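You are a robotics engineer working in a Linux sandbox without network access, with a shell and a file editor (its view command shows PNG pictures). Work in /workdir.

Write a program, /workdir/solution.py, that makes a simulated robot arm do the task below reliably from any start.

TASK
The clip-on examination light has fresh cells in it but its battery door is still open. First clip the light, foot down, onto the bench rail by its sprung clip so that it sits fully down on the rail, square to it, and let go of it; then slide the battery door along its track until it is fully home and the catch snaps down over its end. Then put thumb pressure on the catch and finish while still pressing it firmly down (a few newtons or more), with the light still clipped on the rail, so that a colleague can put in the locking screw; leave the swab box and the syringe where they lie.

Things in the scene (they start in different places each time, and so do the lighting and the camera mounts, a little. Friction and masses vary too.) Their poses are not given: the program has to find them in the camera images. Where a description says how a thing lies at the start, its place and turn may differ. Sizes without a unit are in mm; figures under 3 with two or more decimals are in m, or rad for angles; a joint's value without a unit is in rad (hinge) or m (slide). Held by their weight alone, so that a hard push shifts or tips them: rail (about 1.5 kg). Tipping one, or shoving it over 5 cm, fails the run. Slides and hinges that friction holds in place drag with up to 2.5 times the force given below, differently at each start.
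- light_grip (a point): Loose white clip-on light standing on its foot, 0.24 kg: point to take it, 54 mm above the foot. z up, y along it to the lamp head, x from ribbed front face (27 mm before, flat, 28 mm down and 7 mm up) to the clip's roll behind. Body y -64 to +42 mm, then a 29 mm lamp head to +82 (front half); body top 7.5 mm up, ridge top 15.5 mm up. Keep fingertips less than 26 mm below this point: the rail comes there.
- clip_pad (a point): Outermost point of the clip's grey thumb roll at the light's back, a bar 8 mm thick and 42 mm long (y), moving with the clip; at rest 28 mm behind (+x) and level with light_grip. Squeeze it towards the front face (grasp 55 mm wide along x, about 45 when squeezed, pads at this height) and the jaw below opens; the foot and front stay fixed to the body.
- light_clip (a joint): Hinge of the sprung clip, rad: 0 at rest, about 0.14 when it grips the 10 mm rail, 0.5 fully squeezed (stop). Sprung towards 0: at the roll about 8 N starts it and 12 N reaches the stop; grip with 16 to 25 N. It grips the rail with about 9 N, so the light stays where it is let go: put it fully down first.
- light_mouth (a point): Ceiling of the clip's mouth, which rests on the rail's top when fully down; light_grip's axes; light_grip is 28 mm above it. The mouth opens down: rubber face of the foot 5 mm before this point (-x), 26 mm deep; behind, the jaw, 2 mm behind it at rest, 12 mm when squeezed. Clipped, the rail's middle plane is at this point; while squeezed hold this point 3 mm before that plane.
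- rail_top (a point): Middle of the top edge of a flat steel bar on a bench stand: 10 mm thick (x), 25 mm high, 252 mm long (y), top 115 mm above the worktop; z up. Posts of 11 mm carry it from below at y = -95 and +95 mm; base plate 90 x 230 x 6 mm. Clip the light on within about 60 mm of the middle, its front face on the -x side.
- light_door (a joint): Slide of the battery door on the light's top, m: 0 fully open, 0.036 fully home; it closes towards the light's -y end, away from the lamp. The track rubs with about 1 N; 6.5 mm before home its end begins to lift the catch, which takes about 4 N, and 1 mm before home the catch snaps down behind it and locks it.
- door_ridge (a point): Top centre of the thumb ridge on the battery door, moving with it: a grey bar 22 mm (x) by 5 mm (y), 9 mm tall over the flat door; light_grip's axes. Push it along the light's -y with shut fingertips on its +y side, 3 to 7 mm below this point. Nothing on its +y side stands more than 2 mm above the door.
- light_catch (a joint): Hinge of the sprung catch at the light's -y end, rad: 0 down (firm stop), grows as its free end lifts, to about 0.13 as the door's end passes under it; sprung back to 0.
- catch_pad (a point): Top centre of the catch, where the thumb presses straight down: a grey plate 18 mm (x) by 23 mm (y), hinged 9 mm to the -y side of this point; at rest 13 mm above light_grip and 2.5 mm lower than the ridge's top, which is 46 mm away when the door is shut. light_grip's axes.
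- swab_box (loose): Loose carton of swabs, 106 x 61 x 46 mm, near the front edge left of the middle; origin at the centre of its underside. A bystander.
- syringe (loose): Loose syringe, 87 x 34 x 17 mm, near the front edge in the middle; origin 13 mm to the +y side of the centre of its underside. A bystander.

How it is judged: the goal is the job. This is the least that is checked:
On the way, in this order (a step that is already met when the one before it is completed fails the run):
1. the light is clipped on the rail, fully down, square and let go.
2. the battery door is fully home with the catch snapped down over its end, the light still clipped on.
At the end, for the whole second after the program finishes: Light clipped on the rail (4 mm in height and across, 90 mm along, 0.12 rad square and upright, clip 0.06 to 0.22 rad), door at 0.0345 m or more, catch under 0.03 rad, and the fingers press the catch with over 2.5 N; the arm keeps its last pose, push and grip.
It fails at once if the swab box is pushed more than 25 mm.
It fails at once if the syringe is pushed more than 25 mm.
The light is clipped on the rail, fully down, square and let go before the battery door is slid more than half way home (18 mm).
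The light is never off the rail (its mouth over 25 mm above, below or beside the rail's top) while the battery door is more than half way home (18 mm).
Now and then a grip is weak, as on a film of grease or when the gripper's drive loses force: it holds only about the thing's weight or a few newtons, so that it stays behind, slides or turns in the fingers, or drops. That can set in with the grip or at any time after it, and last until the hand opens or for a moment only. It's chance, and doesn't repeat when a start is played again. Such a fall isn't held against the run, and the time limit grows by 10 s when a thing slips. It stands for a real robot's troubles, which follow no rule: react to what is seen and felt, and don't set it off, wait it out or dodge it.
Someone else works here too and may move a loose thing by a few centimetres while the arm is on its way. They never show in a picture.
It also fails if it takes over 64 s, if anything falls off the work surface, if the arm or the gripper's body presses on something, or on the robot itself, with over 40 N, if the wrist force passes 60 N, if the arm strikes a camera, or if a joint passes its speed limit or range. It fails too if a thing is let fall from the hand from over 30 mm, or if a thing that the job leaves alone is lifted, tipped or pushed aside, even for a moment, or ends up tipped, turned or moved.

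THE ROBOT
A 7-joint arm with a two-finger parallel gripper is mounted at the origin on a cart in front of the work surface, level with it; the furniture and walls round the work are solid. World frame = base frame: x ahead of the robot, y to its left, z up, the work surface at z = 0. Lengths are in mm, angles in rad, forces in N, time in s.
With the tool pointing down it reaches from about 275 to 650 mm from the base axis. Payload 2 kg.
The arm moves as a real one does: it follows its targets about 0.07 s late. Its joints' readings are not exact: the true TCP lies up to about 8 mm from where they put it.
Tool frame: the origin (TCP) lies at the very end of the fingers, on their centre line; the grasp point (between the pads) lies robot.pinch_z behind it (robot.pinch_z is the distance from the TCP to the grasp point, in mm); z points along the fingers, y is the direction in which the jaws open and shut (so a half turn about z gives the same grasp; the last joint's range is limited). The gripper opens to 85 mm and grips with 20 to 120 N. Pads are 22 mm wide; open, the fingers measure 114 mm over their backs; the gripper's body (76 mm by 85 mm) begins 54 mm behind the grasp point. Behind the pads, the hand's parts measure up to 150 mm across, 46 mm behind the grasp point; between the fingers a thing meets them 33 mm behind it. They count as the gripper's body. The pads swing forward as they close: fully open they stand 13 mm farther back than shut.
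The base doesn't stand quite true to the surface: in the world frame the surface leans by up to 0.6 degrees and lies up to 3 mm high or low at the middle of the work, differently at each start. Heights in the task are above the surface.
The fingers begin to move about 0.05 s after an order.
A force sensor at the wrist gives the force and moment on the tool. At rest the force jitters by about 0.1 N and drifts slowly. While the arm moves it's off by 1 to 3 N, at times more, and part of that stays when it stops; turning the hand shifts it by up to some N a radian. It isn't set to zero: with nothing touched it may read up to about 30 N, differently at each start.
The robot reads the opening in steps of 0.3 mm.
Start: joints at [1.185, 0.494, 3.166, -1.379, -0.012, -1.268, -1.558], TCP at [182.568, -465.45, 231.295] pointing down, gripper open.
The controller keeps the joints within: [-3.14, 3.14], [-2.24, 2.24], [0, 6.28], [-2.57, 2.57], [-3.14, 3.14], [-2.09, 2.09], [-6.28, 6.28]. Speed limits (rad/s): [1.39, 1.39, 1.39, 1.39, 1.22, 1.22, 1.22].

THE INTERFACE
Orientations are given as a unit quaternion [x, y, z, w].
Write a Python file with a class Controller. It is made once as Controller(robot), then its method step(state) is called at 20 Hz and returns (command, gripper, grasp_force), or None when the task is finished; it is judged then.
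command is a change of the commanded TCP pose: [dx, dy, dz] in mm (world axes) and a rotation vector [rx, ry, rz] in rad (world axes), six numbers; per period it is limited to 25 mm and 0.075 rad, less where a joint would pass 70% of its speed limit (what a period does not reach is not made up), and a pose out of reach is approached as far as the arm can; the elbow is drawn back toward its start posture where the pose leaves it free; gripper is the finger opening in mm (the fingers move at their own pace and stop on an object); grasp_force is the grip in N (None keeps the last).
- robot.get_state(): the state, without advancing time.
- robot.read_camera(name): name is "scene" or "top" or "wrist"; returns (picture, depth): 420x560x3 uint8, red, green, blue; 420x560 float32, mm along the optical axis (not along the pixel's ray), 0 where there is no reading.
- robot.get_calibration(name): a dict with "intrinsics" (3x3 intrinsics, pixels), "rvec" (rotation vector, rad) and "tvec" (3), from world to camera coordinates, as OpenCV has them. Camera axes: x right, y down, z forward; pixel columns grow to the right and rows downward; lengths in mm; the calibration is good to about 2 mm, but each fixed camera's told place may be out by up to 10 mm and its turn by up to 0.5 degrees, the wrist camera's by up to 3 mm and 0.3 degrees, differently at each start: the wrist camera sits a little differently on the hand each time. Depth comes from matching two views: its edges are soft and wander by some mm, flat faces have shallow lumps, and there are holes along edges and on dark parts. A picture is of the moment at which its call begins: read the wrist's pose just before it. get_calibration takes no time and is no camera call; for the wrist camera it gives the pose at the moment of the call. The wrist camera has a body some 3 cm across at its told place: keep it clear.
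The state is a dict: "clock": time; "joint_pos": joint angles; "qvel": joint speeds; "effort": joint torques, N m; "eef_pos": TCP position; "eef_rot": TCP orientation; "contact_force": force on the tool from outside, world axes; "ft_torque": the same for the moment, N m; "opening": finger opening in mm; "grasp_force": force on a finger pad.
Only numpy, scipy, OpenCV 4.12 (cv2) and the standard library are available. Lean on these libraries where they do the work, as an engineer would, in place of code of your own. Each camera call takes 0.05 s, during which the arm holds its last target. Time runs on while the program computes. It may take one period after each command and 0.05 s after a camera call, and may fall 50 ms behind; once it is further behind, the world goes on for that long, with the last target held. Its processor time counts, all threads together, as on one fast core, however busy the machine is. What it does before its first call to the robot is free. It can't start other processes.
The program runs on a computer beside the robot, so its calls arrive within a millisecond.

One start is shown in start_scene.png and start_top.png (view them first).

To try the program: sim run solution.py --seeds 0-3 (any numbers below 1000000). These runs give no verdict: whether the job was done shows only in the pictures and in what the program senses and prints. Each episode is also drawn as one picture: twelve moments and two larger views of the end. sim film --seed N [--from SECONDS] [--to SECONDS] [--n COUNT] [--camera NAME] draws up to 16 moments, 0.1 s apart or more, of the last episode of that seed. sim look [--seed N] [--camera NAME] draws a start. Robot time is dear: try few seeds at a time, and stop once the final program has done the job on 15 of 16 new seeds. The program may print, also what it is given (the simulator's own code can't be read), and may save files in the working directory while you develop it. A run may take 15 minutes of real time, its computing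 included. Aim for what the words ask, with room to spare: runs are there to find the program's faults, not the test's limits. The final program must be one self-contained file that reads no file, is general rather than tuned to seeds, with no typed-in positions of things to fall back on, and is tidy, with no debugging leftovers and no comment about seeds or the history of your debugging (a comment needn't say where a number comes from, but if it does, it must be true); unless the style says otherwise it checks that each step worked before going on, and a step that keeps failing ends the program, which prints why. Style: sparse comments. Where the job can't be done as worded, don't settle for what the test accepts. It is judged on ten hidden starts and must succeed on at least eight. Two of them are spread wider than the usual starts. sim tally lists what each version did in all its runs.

View /workdir/start_scene.png

View /workdir/start_top.png

```bash
cd /workdir; ls -la; sim --help; sim run --help; sim look --help; sim film --help; python3 -V; nproc
```

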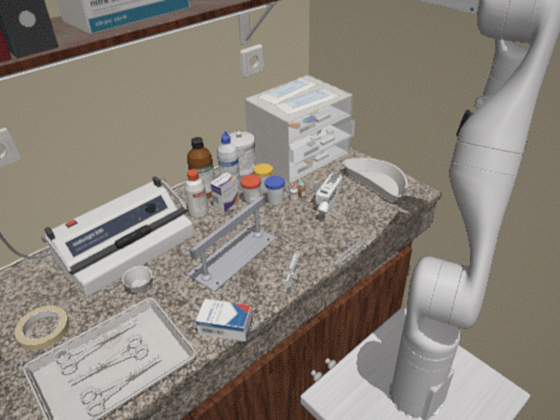

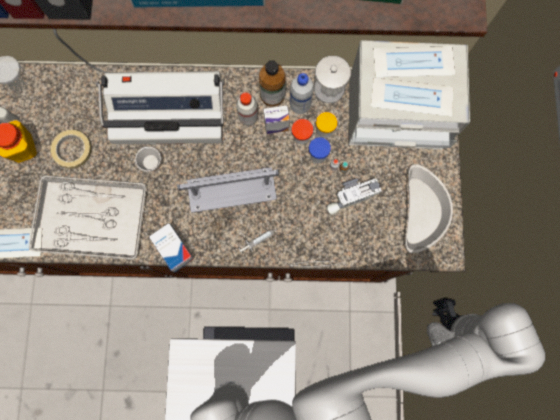

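```text
total 784
drwxr-xr-x  3 agent agent   4096 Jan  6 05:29 .
drwxr-xr-x 23 root  root    4096 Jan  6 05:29 ..
drwxr-xr-x  2 agent agent   4096 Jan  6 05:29 pics
-rw-r--r--  1 agent agent 409033 Jan  1  1970 start_scene.png
-rw-r--r--  1 agent agent 377560 Jan  1  1970 start_top.png
usage: sim [-h] {run,look,film,tally} ...

positional arguments:
  {run,look,film,tally}

options:
  -h, --help            show this help message and exit
usage: sim run [-h] [--seeds SEEDS] [--film] program

positional arguments:
  program

options:
  -h, --help     show this help message and exit
  --seeds SEEDS
  --film
usage: sim look [-h] [--seed SEED] [--camera CAMERA]

options:
  -h, --help       show this help message and exit
  --seed SEED
  --camera CAMERA
usage: sim film [-h] [--seed SEED] [--from START] [--to STOP] [--n N]
                [--camera CAMERA]

options:
  -h, --help       show this help message and exit
  --seed SEED
  --from START
  --to STOP
  --n N
  --camera CAMERA
Python 3.13.15
4
```

```bash
cd /workdir; for s in 0 1 2 3; do sim look --seed $s --camera top; done; sim look --seed 0 --camera wrist; sim look --seed 1;  ls pics; python3 -c "import matplotlib; print('mpl')"; python3 -c "import PIL; print('pil')"
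```

```text
picture: /workdir/pics/look_1.png
picture: /workdir/pics/look_2.png
picture: /workdir/pics/look_3.png
picture: /workdir/pics/look_4.png
picture: /workdir/pics/look_5.png
picture: /workdir/pics/look_6.png
look_1.png
look_2.png
look_3.png
look_4.png
look_5.png
look_6.png
pil
Traceback (most recent call last):
  File "<string>", line 1, in <module>
    import matplotlib; print('mpl')
    ^^^^^^^^^^^^^^^^^
ModuleNotFoundError: No module named 'matplotlib'
```

```bash
cd /workdir; for s in 4 5 6 7 8 9 10 11; do sim look --seed $s --camera top; done; python3 -c "
import cv2,numpy as np
a=[cv2.imread(f'pics/look_{i}.png') for i in [1,2,3,4,7,8,9,10,11,12,13,14]]
print(a[0].shape)
cv2.imwrite('m.png',np.vstack([np.hstack(a[i:i+3]) for i in (0,3,6,9)]))"
```

View /workdir/m.png

View /workdir/pics/look_5.png

```text
picture: /workdir/pics/look_7.png
picture: /workdir/pics/look_8.png
picture: /workdir/pics/look_9.png
picture: /workdir/pics/look_10.png
picture: /workdir/pics/look_11.png
picture: /workdir/pics/look_12.png
picture: /workdir/pics/look_13.png
picture: /workdir/pics/look_14.png
(420, 560, 3)
```

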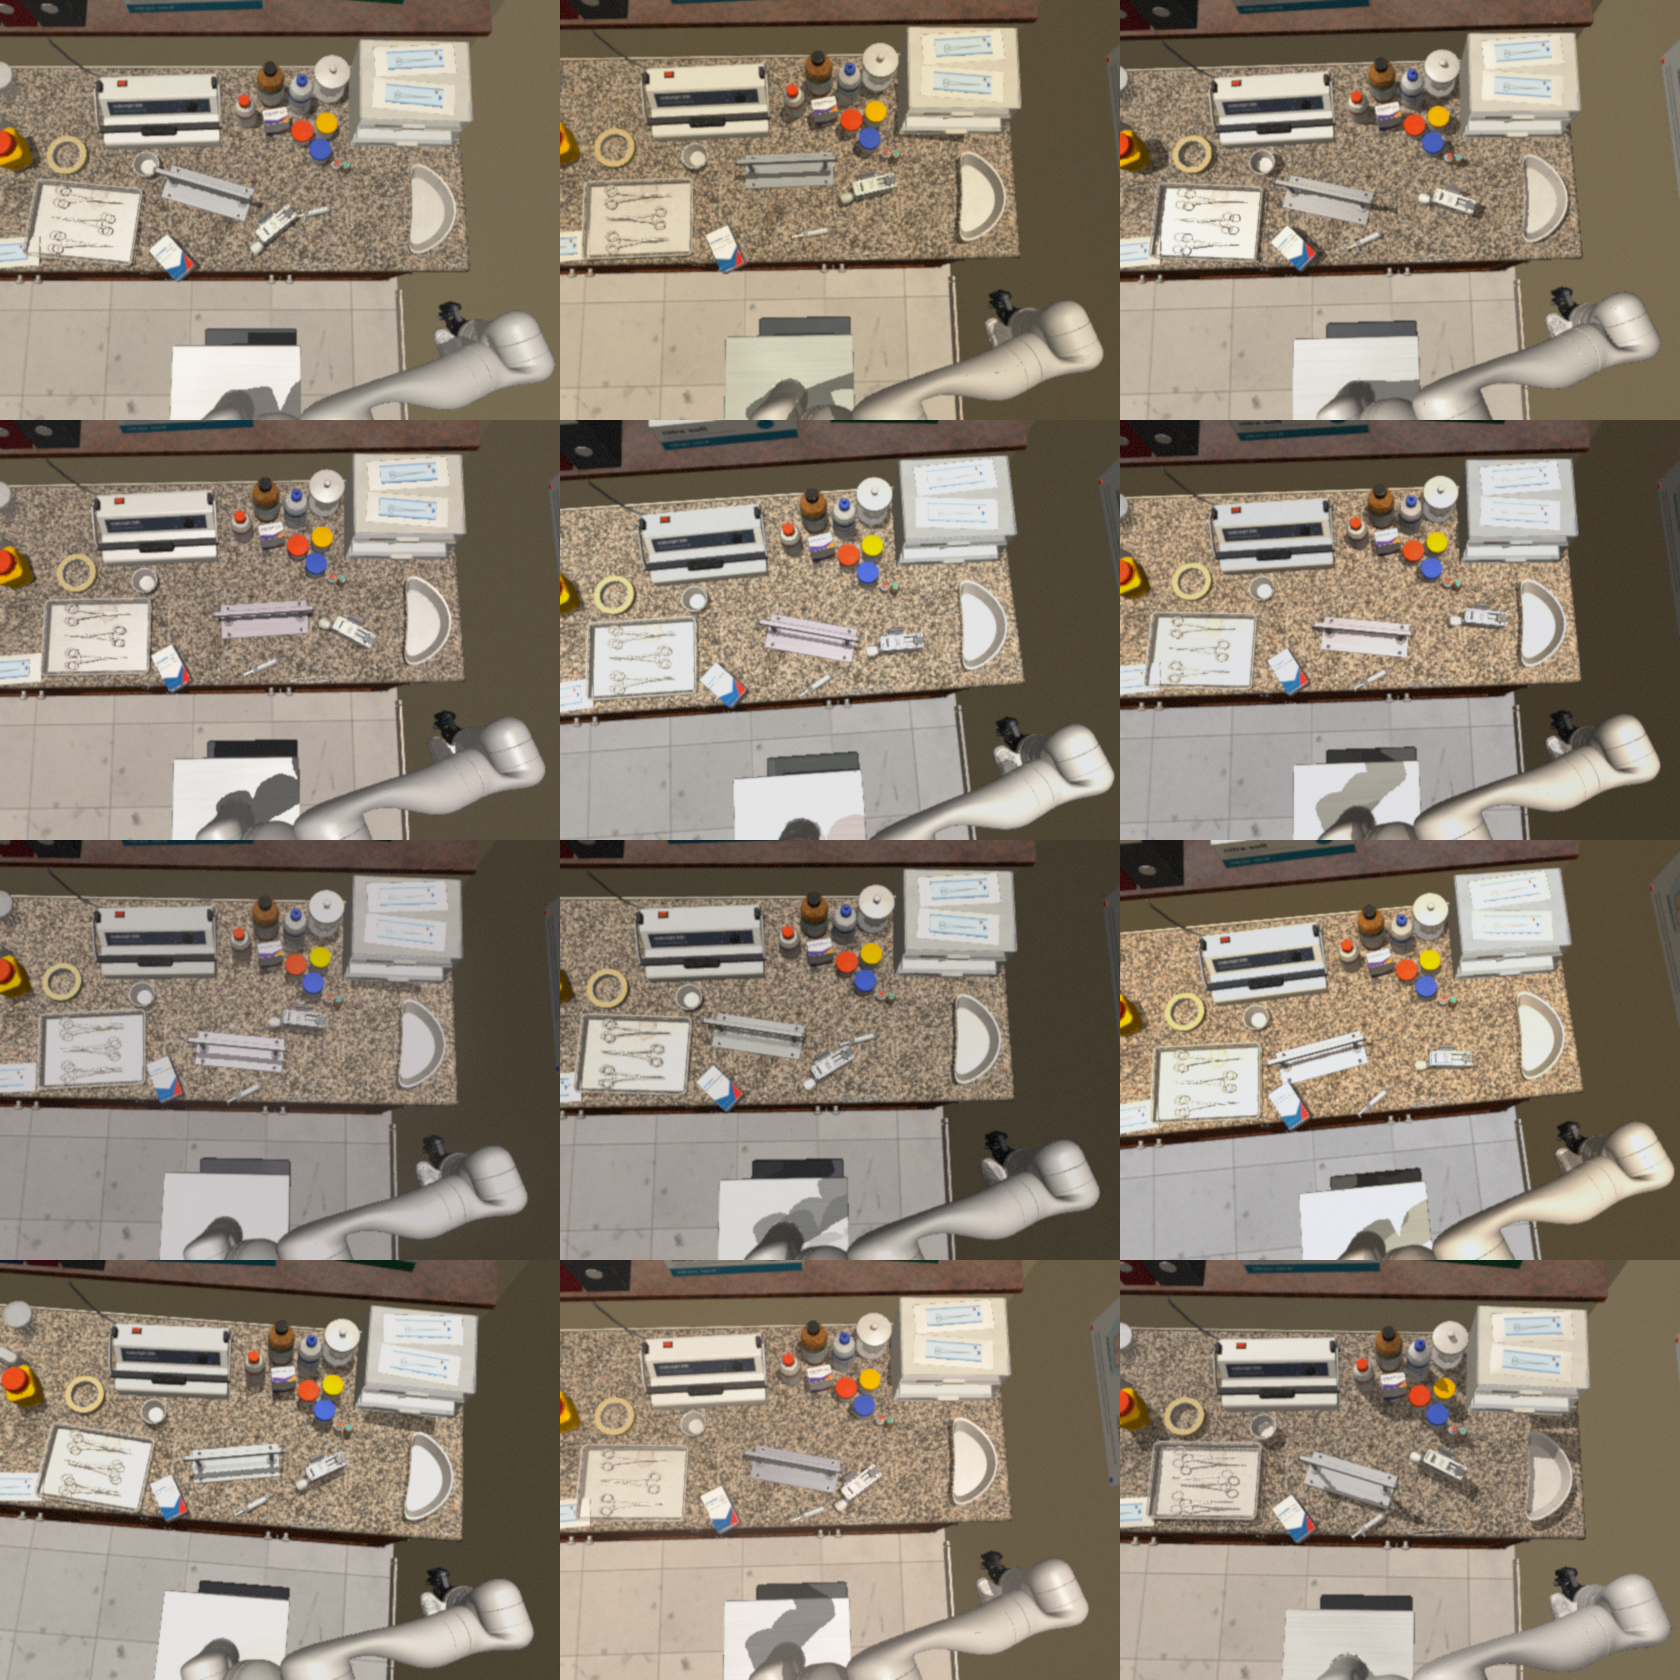

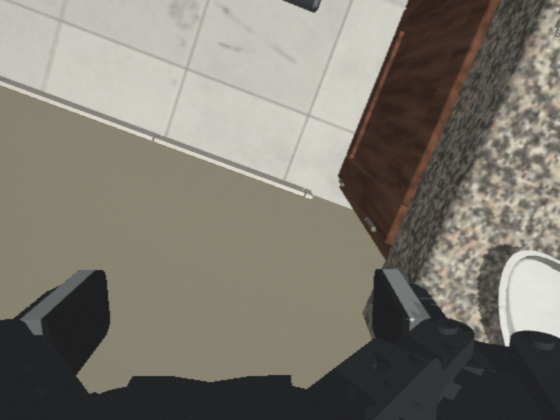

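```bash
cd /workdir; mkdir -p d; cat > p0.py <<'E'
import numpy as np,pickle,time
from scipy.spatial.transform import Rotation as R
class Controller:
    def __init__(s,r):
        s.r=r; print([a for a in dir(r) if a[0]!='_'], r.pinch_z)
    def step(s,st):
        print(st)
        o={'st':st}
        for n in('top','scene','wrist'):
            c=s.r.get_calibration(n); o[n]=(c,)+tuple(s.r.read_camera(n)); print(n,c)
        pickle.dump(o,open('d/s_%d.pkl'%int(time.time()*1000),'wb'))
        Rt=R.from_quat(st['eef_rot']).as_matrix(); Rc=R.from_rotvec(np.ravel(c['rvec'])).as_matrix()
        print(Rt); print('cam in tool',Rt.T@(-Rc.T@np.ravel(c['tvec'])-st['eef_pos'])); print(Rt.T@Rc.T)
        return None
E
sim run p0.py --seeds 0-1; ls d
```

```text
seed 0: ran (1.45 s)
  peaks (forces smoothed over 0.04 s; joint_speed as a share of its limit): {'wrist_N': 0.02, 'joint_speed': 0.0}
  printed:
    ['MotionError', 'get_calibration', 'get_state', 'pinch_z', 'read_camera'] 18.700000000000003
    {'clock': 0.0, 'joint_pos': array([ 1.18469608,  0.49449981,  3.16590735, -1.37899687, -0.01210089,
           -1.26830657, -1.55809273]), 'qvel': array([-8.84233511e-04, -3.96449665e-04, -9.80354798e-04,  9.20639314e-05,
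            9.11598415e-04,  1.88203190e-03,  1.00309592e-04]), 'effort': array([ 1.60326833e-02, -1.80516155e+01, -7.21026434e-02,  8.51346147e+00,
           -2.62728425e-03,  2.98489100e-02,  1.28905991e-02]), 'eef_pos': array([ 182.56631509, -465.44992572,  231.29638293]), 'eef_rot': array([ 8.26181329e-01, -5.63404304e-01, -2.35595063e-05, -2.41716314e-05]), 'contact_force': array([ 2.85495324,  5.42885394, -9.08960682]), 'ft_torque': array([ 0.17201455, -0.01319146,  0.04433983]), 'grasp_force': 0.0, 'opening': 85.44900000000001}
    top {'intrinsics': array([[535.87037977,   0.        , 276.39186852],
           [  0.        , 535.87037977, 201.74872777],
           [  0.        ,   0.        ,   1.        ]]), 'rvec': array([ 2.10635853, -2.12330415,  0.20690445]), 'tvec': array([ -97.45390034,  512.10653105, 1311.70818261])}
    scene {'intrinsics': array([[494.69350792,   0.        , 291.48888119],
           [  0.        , 494.69350792, 205.31359416],
           [  0.        ,   0.        ,   1.        ]]), 'rvec': array([ 1.00786268, -2.35729945,  1.08007396]), 'tvec': array([220.85795641, 343.00915108, 932.44921429])}
    wrist {'intrinsics': array([[467.90555263,   0.        , 285.89363367],
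           [  0.        , 467.90555263, 208.36054363],
           [  0.        ,   0.        ,   1.        ]]), 'rvec': array([-2.86088375, -0.54079736, -0.06356943]), 'tvec': array([ -16.59739895, -515.37939751,  274.82752157])}
    [[ 3.65151179e-01 -9.30948235e-01 -1.16920461e-05]
     [-9.30948233e-01 -3.65151179e-01  6.64873556e-05]
     [-6.61656507e-05 -1.33932466e-05 -9.99999998e-01]]
    cam in tool [ -62.1604995   -16.50137666 -155.29932323]
    [[ 1.28335288e-04  9.72858640e-01  2.31400195e-01]
     [-9.99999987e-01  1.46721710e-04 -6.22479900e-05]
     [-9.45099273e-05 -2.31400184e-01  9.72858646e-01]]
seed 1: ran (1.45 s)
  peaks (forces smoothed over 0.04 s; joint_speed as a share of its limit): {'wrist_N': 0.02, 'joint_speed': 0.0}
  printed:
    ['MotionError', 'get_calibration', 'get_state', 'pinch_z', 'read_camera'] 18.700000000000003
    {'clock': 0.0, 'joint_pos': array([ 1.18470082,  0.49450414,  3.16590098, -1.37900162, -0.01209959,
           -1.26829417, -1.55810197]), 'qvel': array([-0.00099412, -0.00011592,  0.00122827,  0.00080141,  0.00058448,
            0.00075728,  0.00048269]), 'effort': array([-1.59074895e-01, -1.80685162e+01, -1.65353360e-01,  8.51568996e+00,
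           -1.61134059e-02,  2.71272802e-02,  1.32233090e-02]), 'eef_pos': array([ 182.56708512, -465.45153045,  231.29281128]), 'eef_rot': array([ 8.26179064e-01, -5.63407626e-01, -2.17526607e-05, -2.39199753e-05]), 'contact_force': array([ 0.79232113, -5.21709918, -2.34500084]), 'ft_torque': array([ 0.01427124, -0.00928019,  0.00959148]), 'grasp_force': 0.0, 'opening': 85.44900000000001}
    top {'intrinsics': array([[535.87037977,   0.        , 276.39186852],
           [  0.        , 535.87037977, 201.74872777],
           [  0.        ,   0.        ,   1.        ]]), 'rvec': array([ 2.11557197, -2.15561414,  0.18195917]), 'tvec': array([-104.11407081,  475.21004961, 1317.24492434])}
    scene {'intrinsics': array([[494.69350792,   0.        , 291.48888119],
           [  0.        , 494.69350792, 205.31359416],
           [  0.        ,   0.        ,   1.        ]]), 'rvec': array([ 1.07629728, -2.32673703,  1.08552901]), 'tvec': array([256.75527526, 356.25322177, 923.83633834])}
    wrist {'intrinsics': array([[467.90555263,   0.        , 285.89363367],
           [  0.        , 467.90555263, 208.36054363],
           [  0.        ,   0.        ,   1.        ]]), 'rvec': array([-2.86088367, -0.54079734, -0.06356958]), 'tvec': array([ -16.59946872, -515.37913065,  274.82551449])}
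    [[ 3.65143693e-01 -9.30951171e-01 -8.98979273e-06]
     [-9.30951169e-01 -3.65143693e-01  6.40355955e-05]
     [-6.28965788e-05 -1.50131358e-05 -9.99999998e-01]]
    cam in tool [ -62.16173381  -16.50303642 -155.30110264]
    [[ 1.20289849e-04  9.72859374e-01  2.31397112e-01]
     [-9.99999988e-01  1.38538973e-04 -6.26156966e-05]
     [-9.29737857e-05 -2.31397102e-01  9.72859380e-01]]
2 run
s_1799213459441.pkl
s_1799213459567.pkl
```

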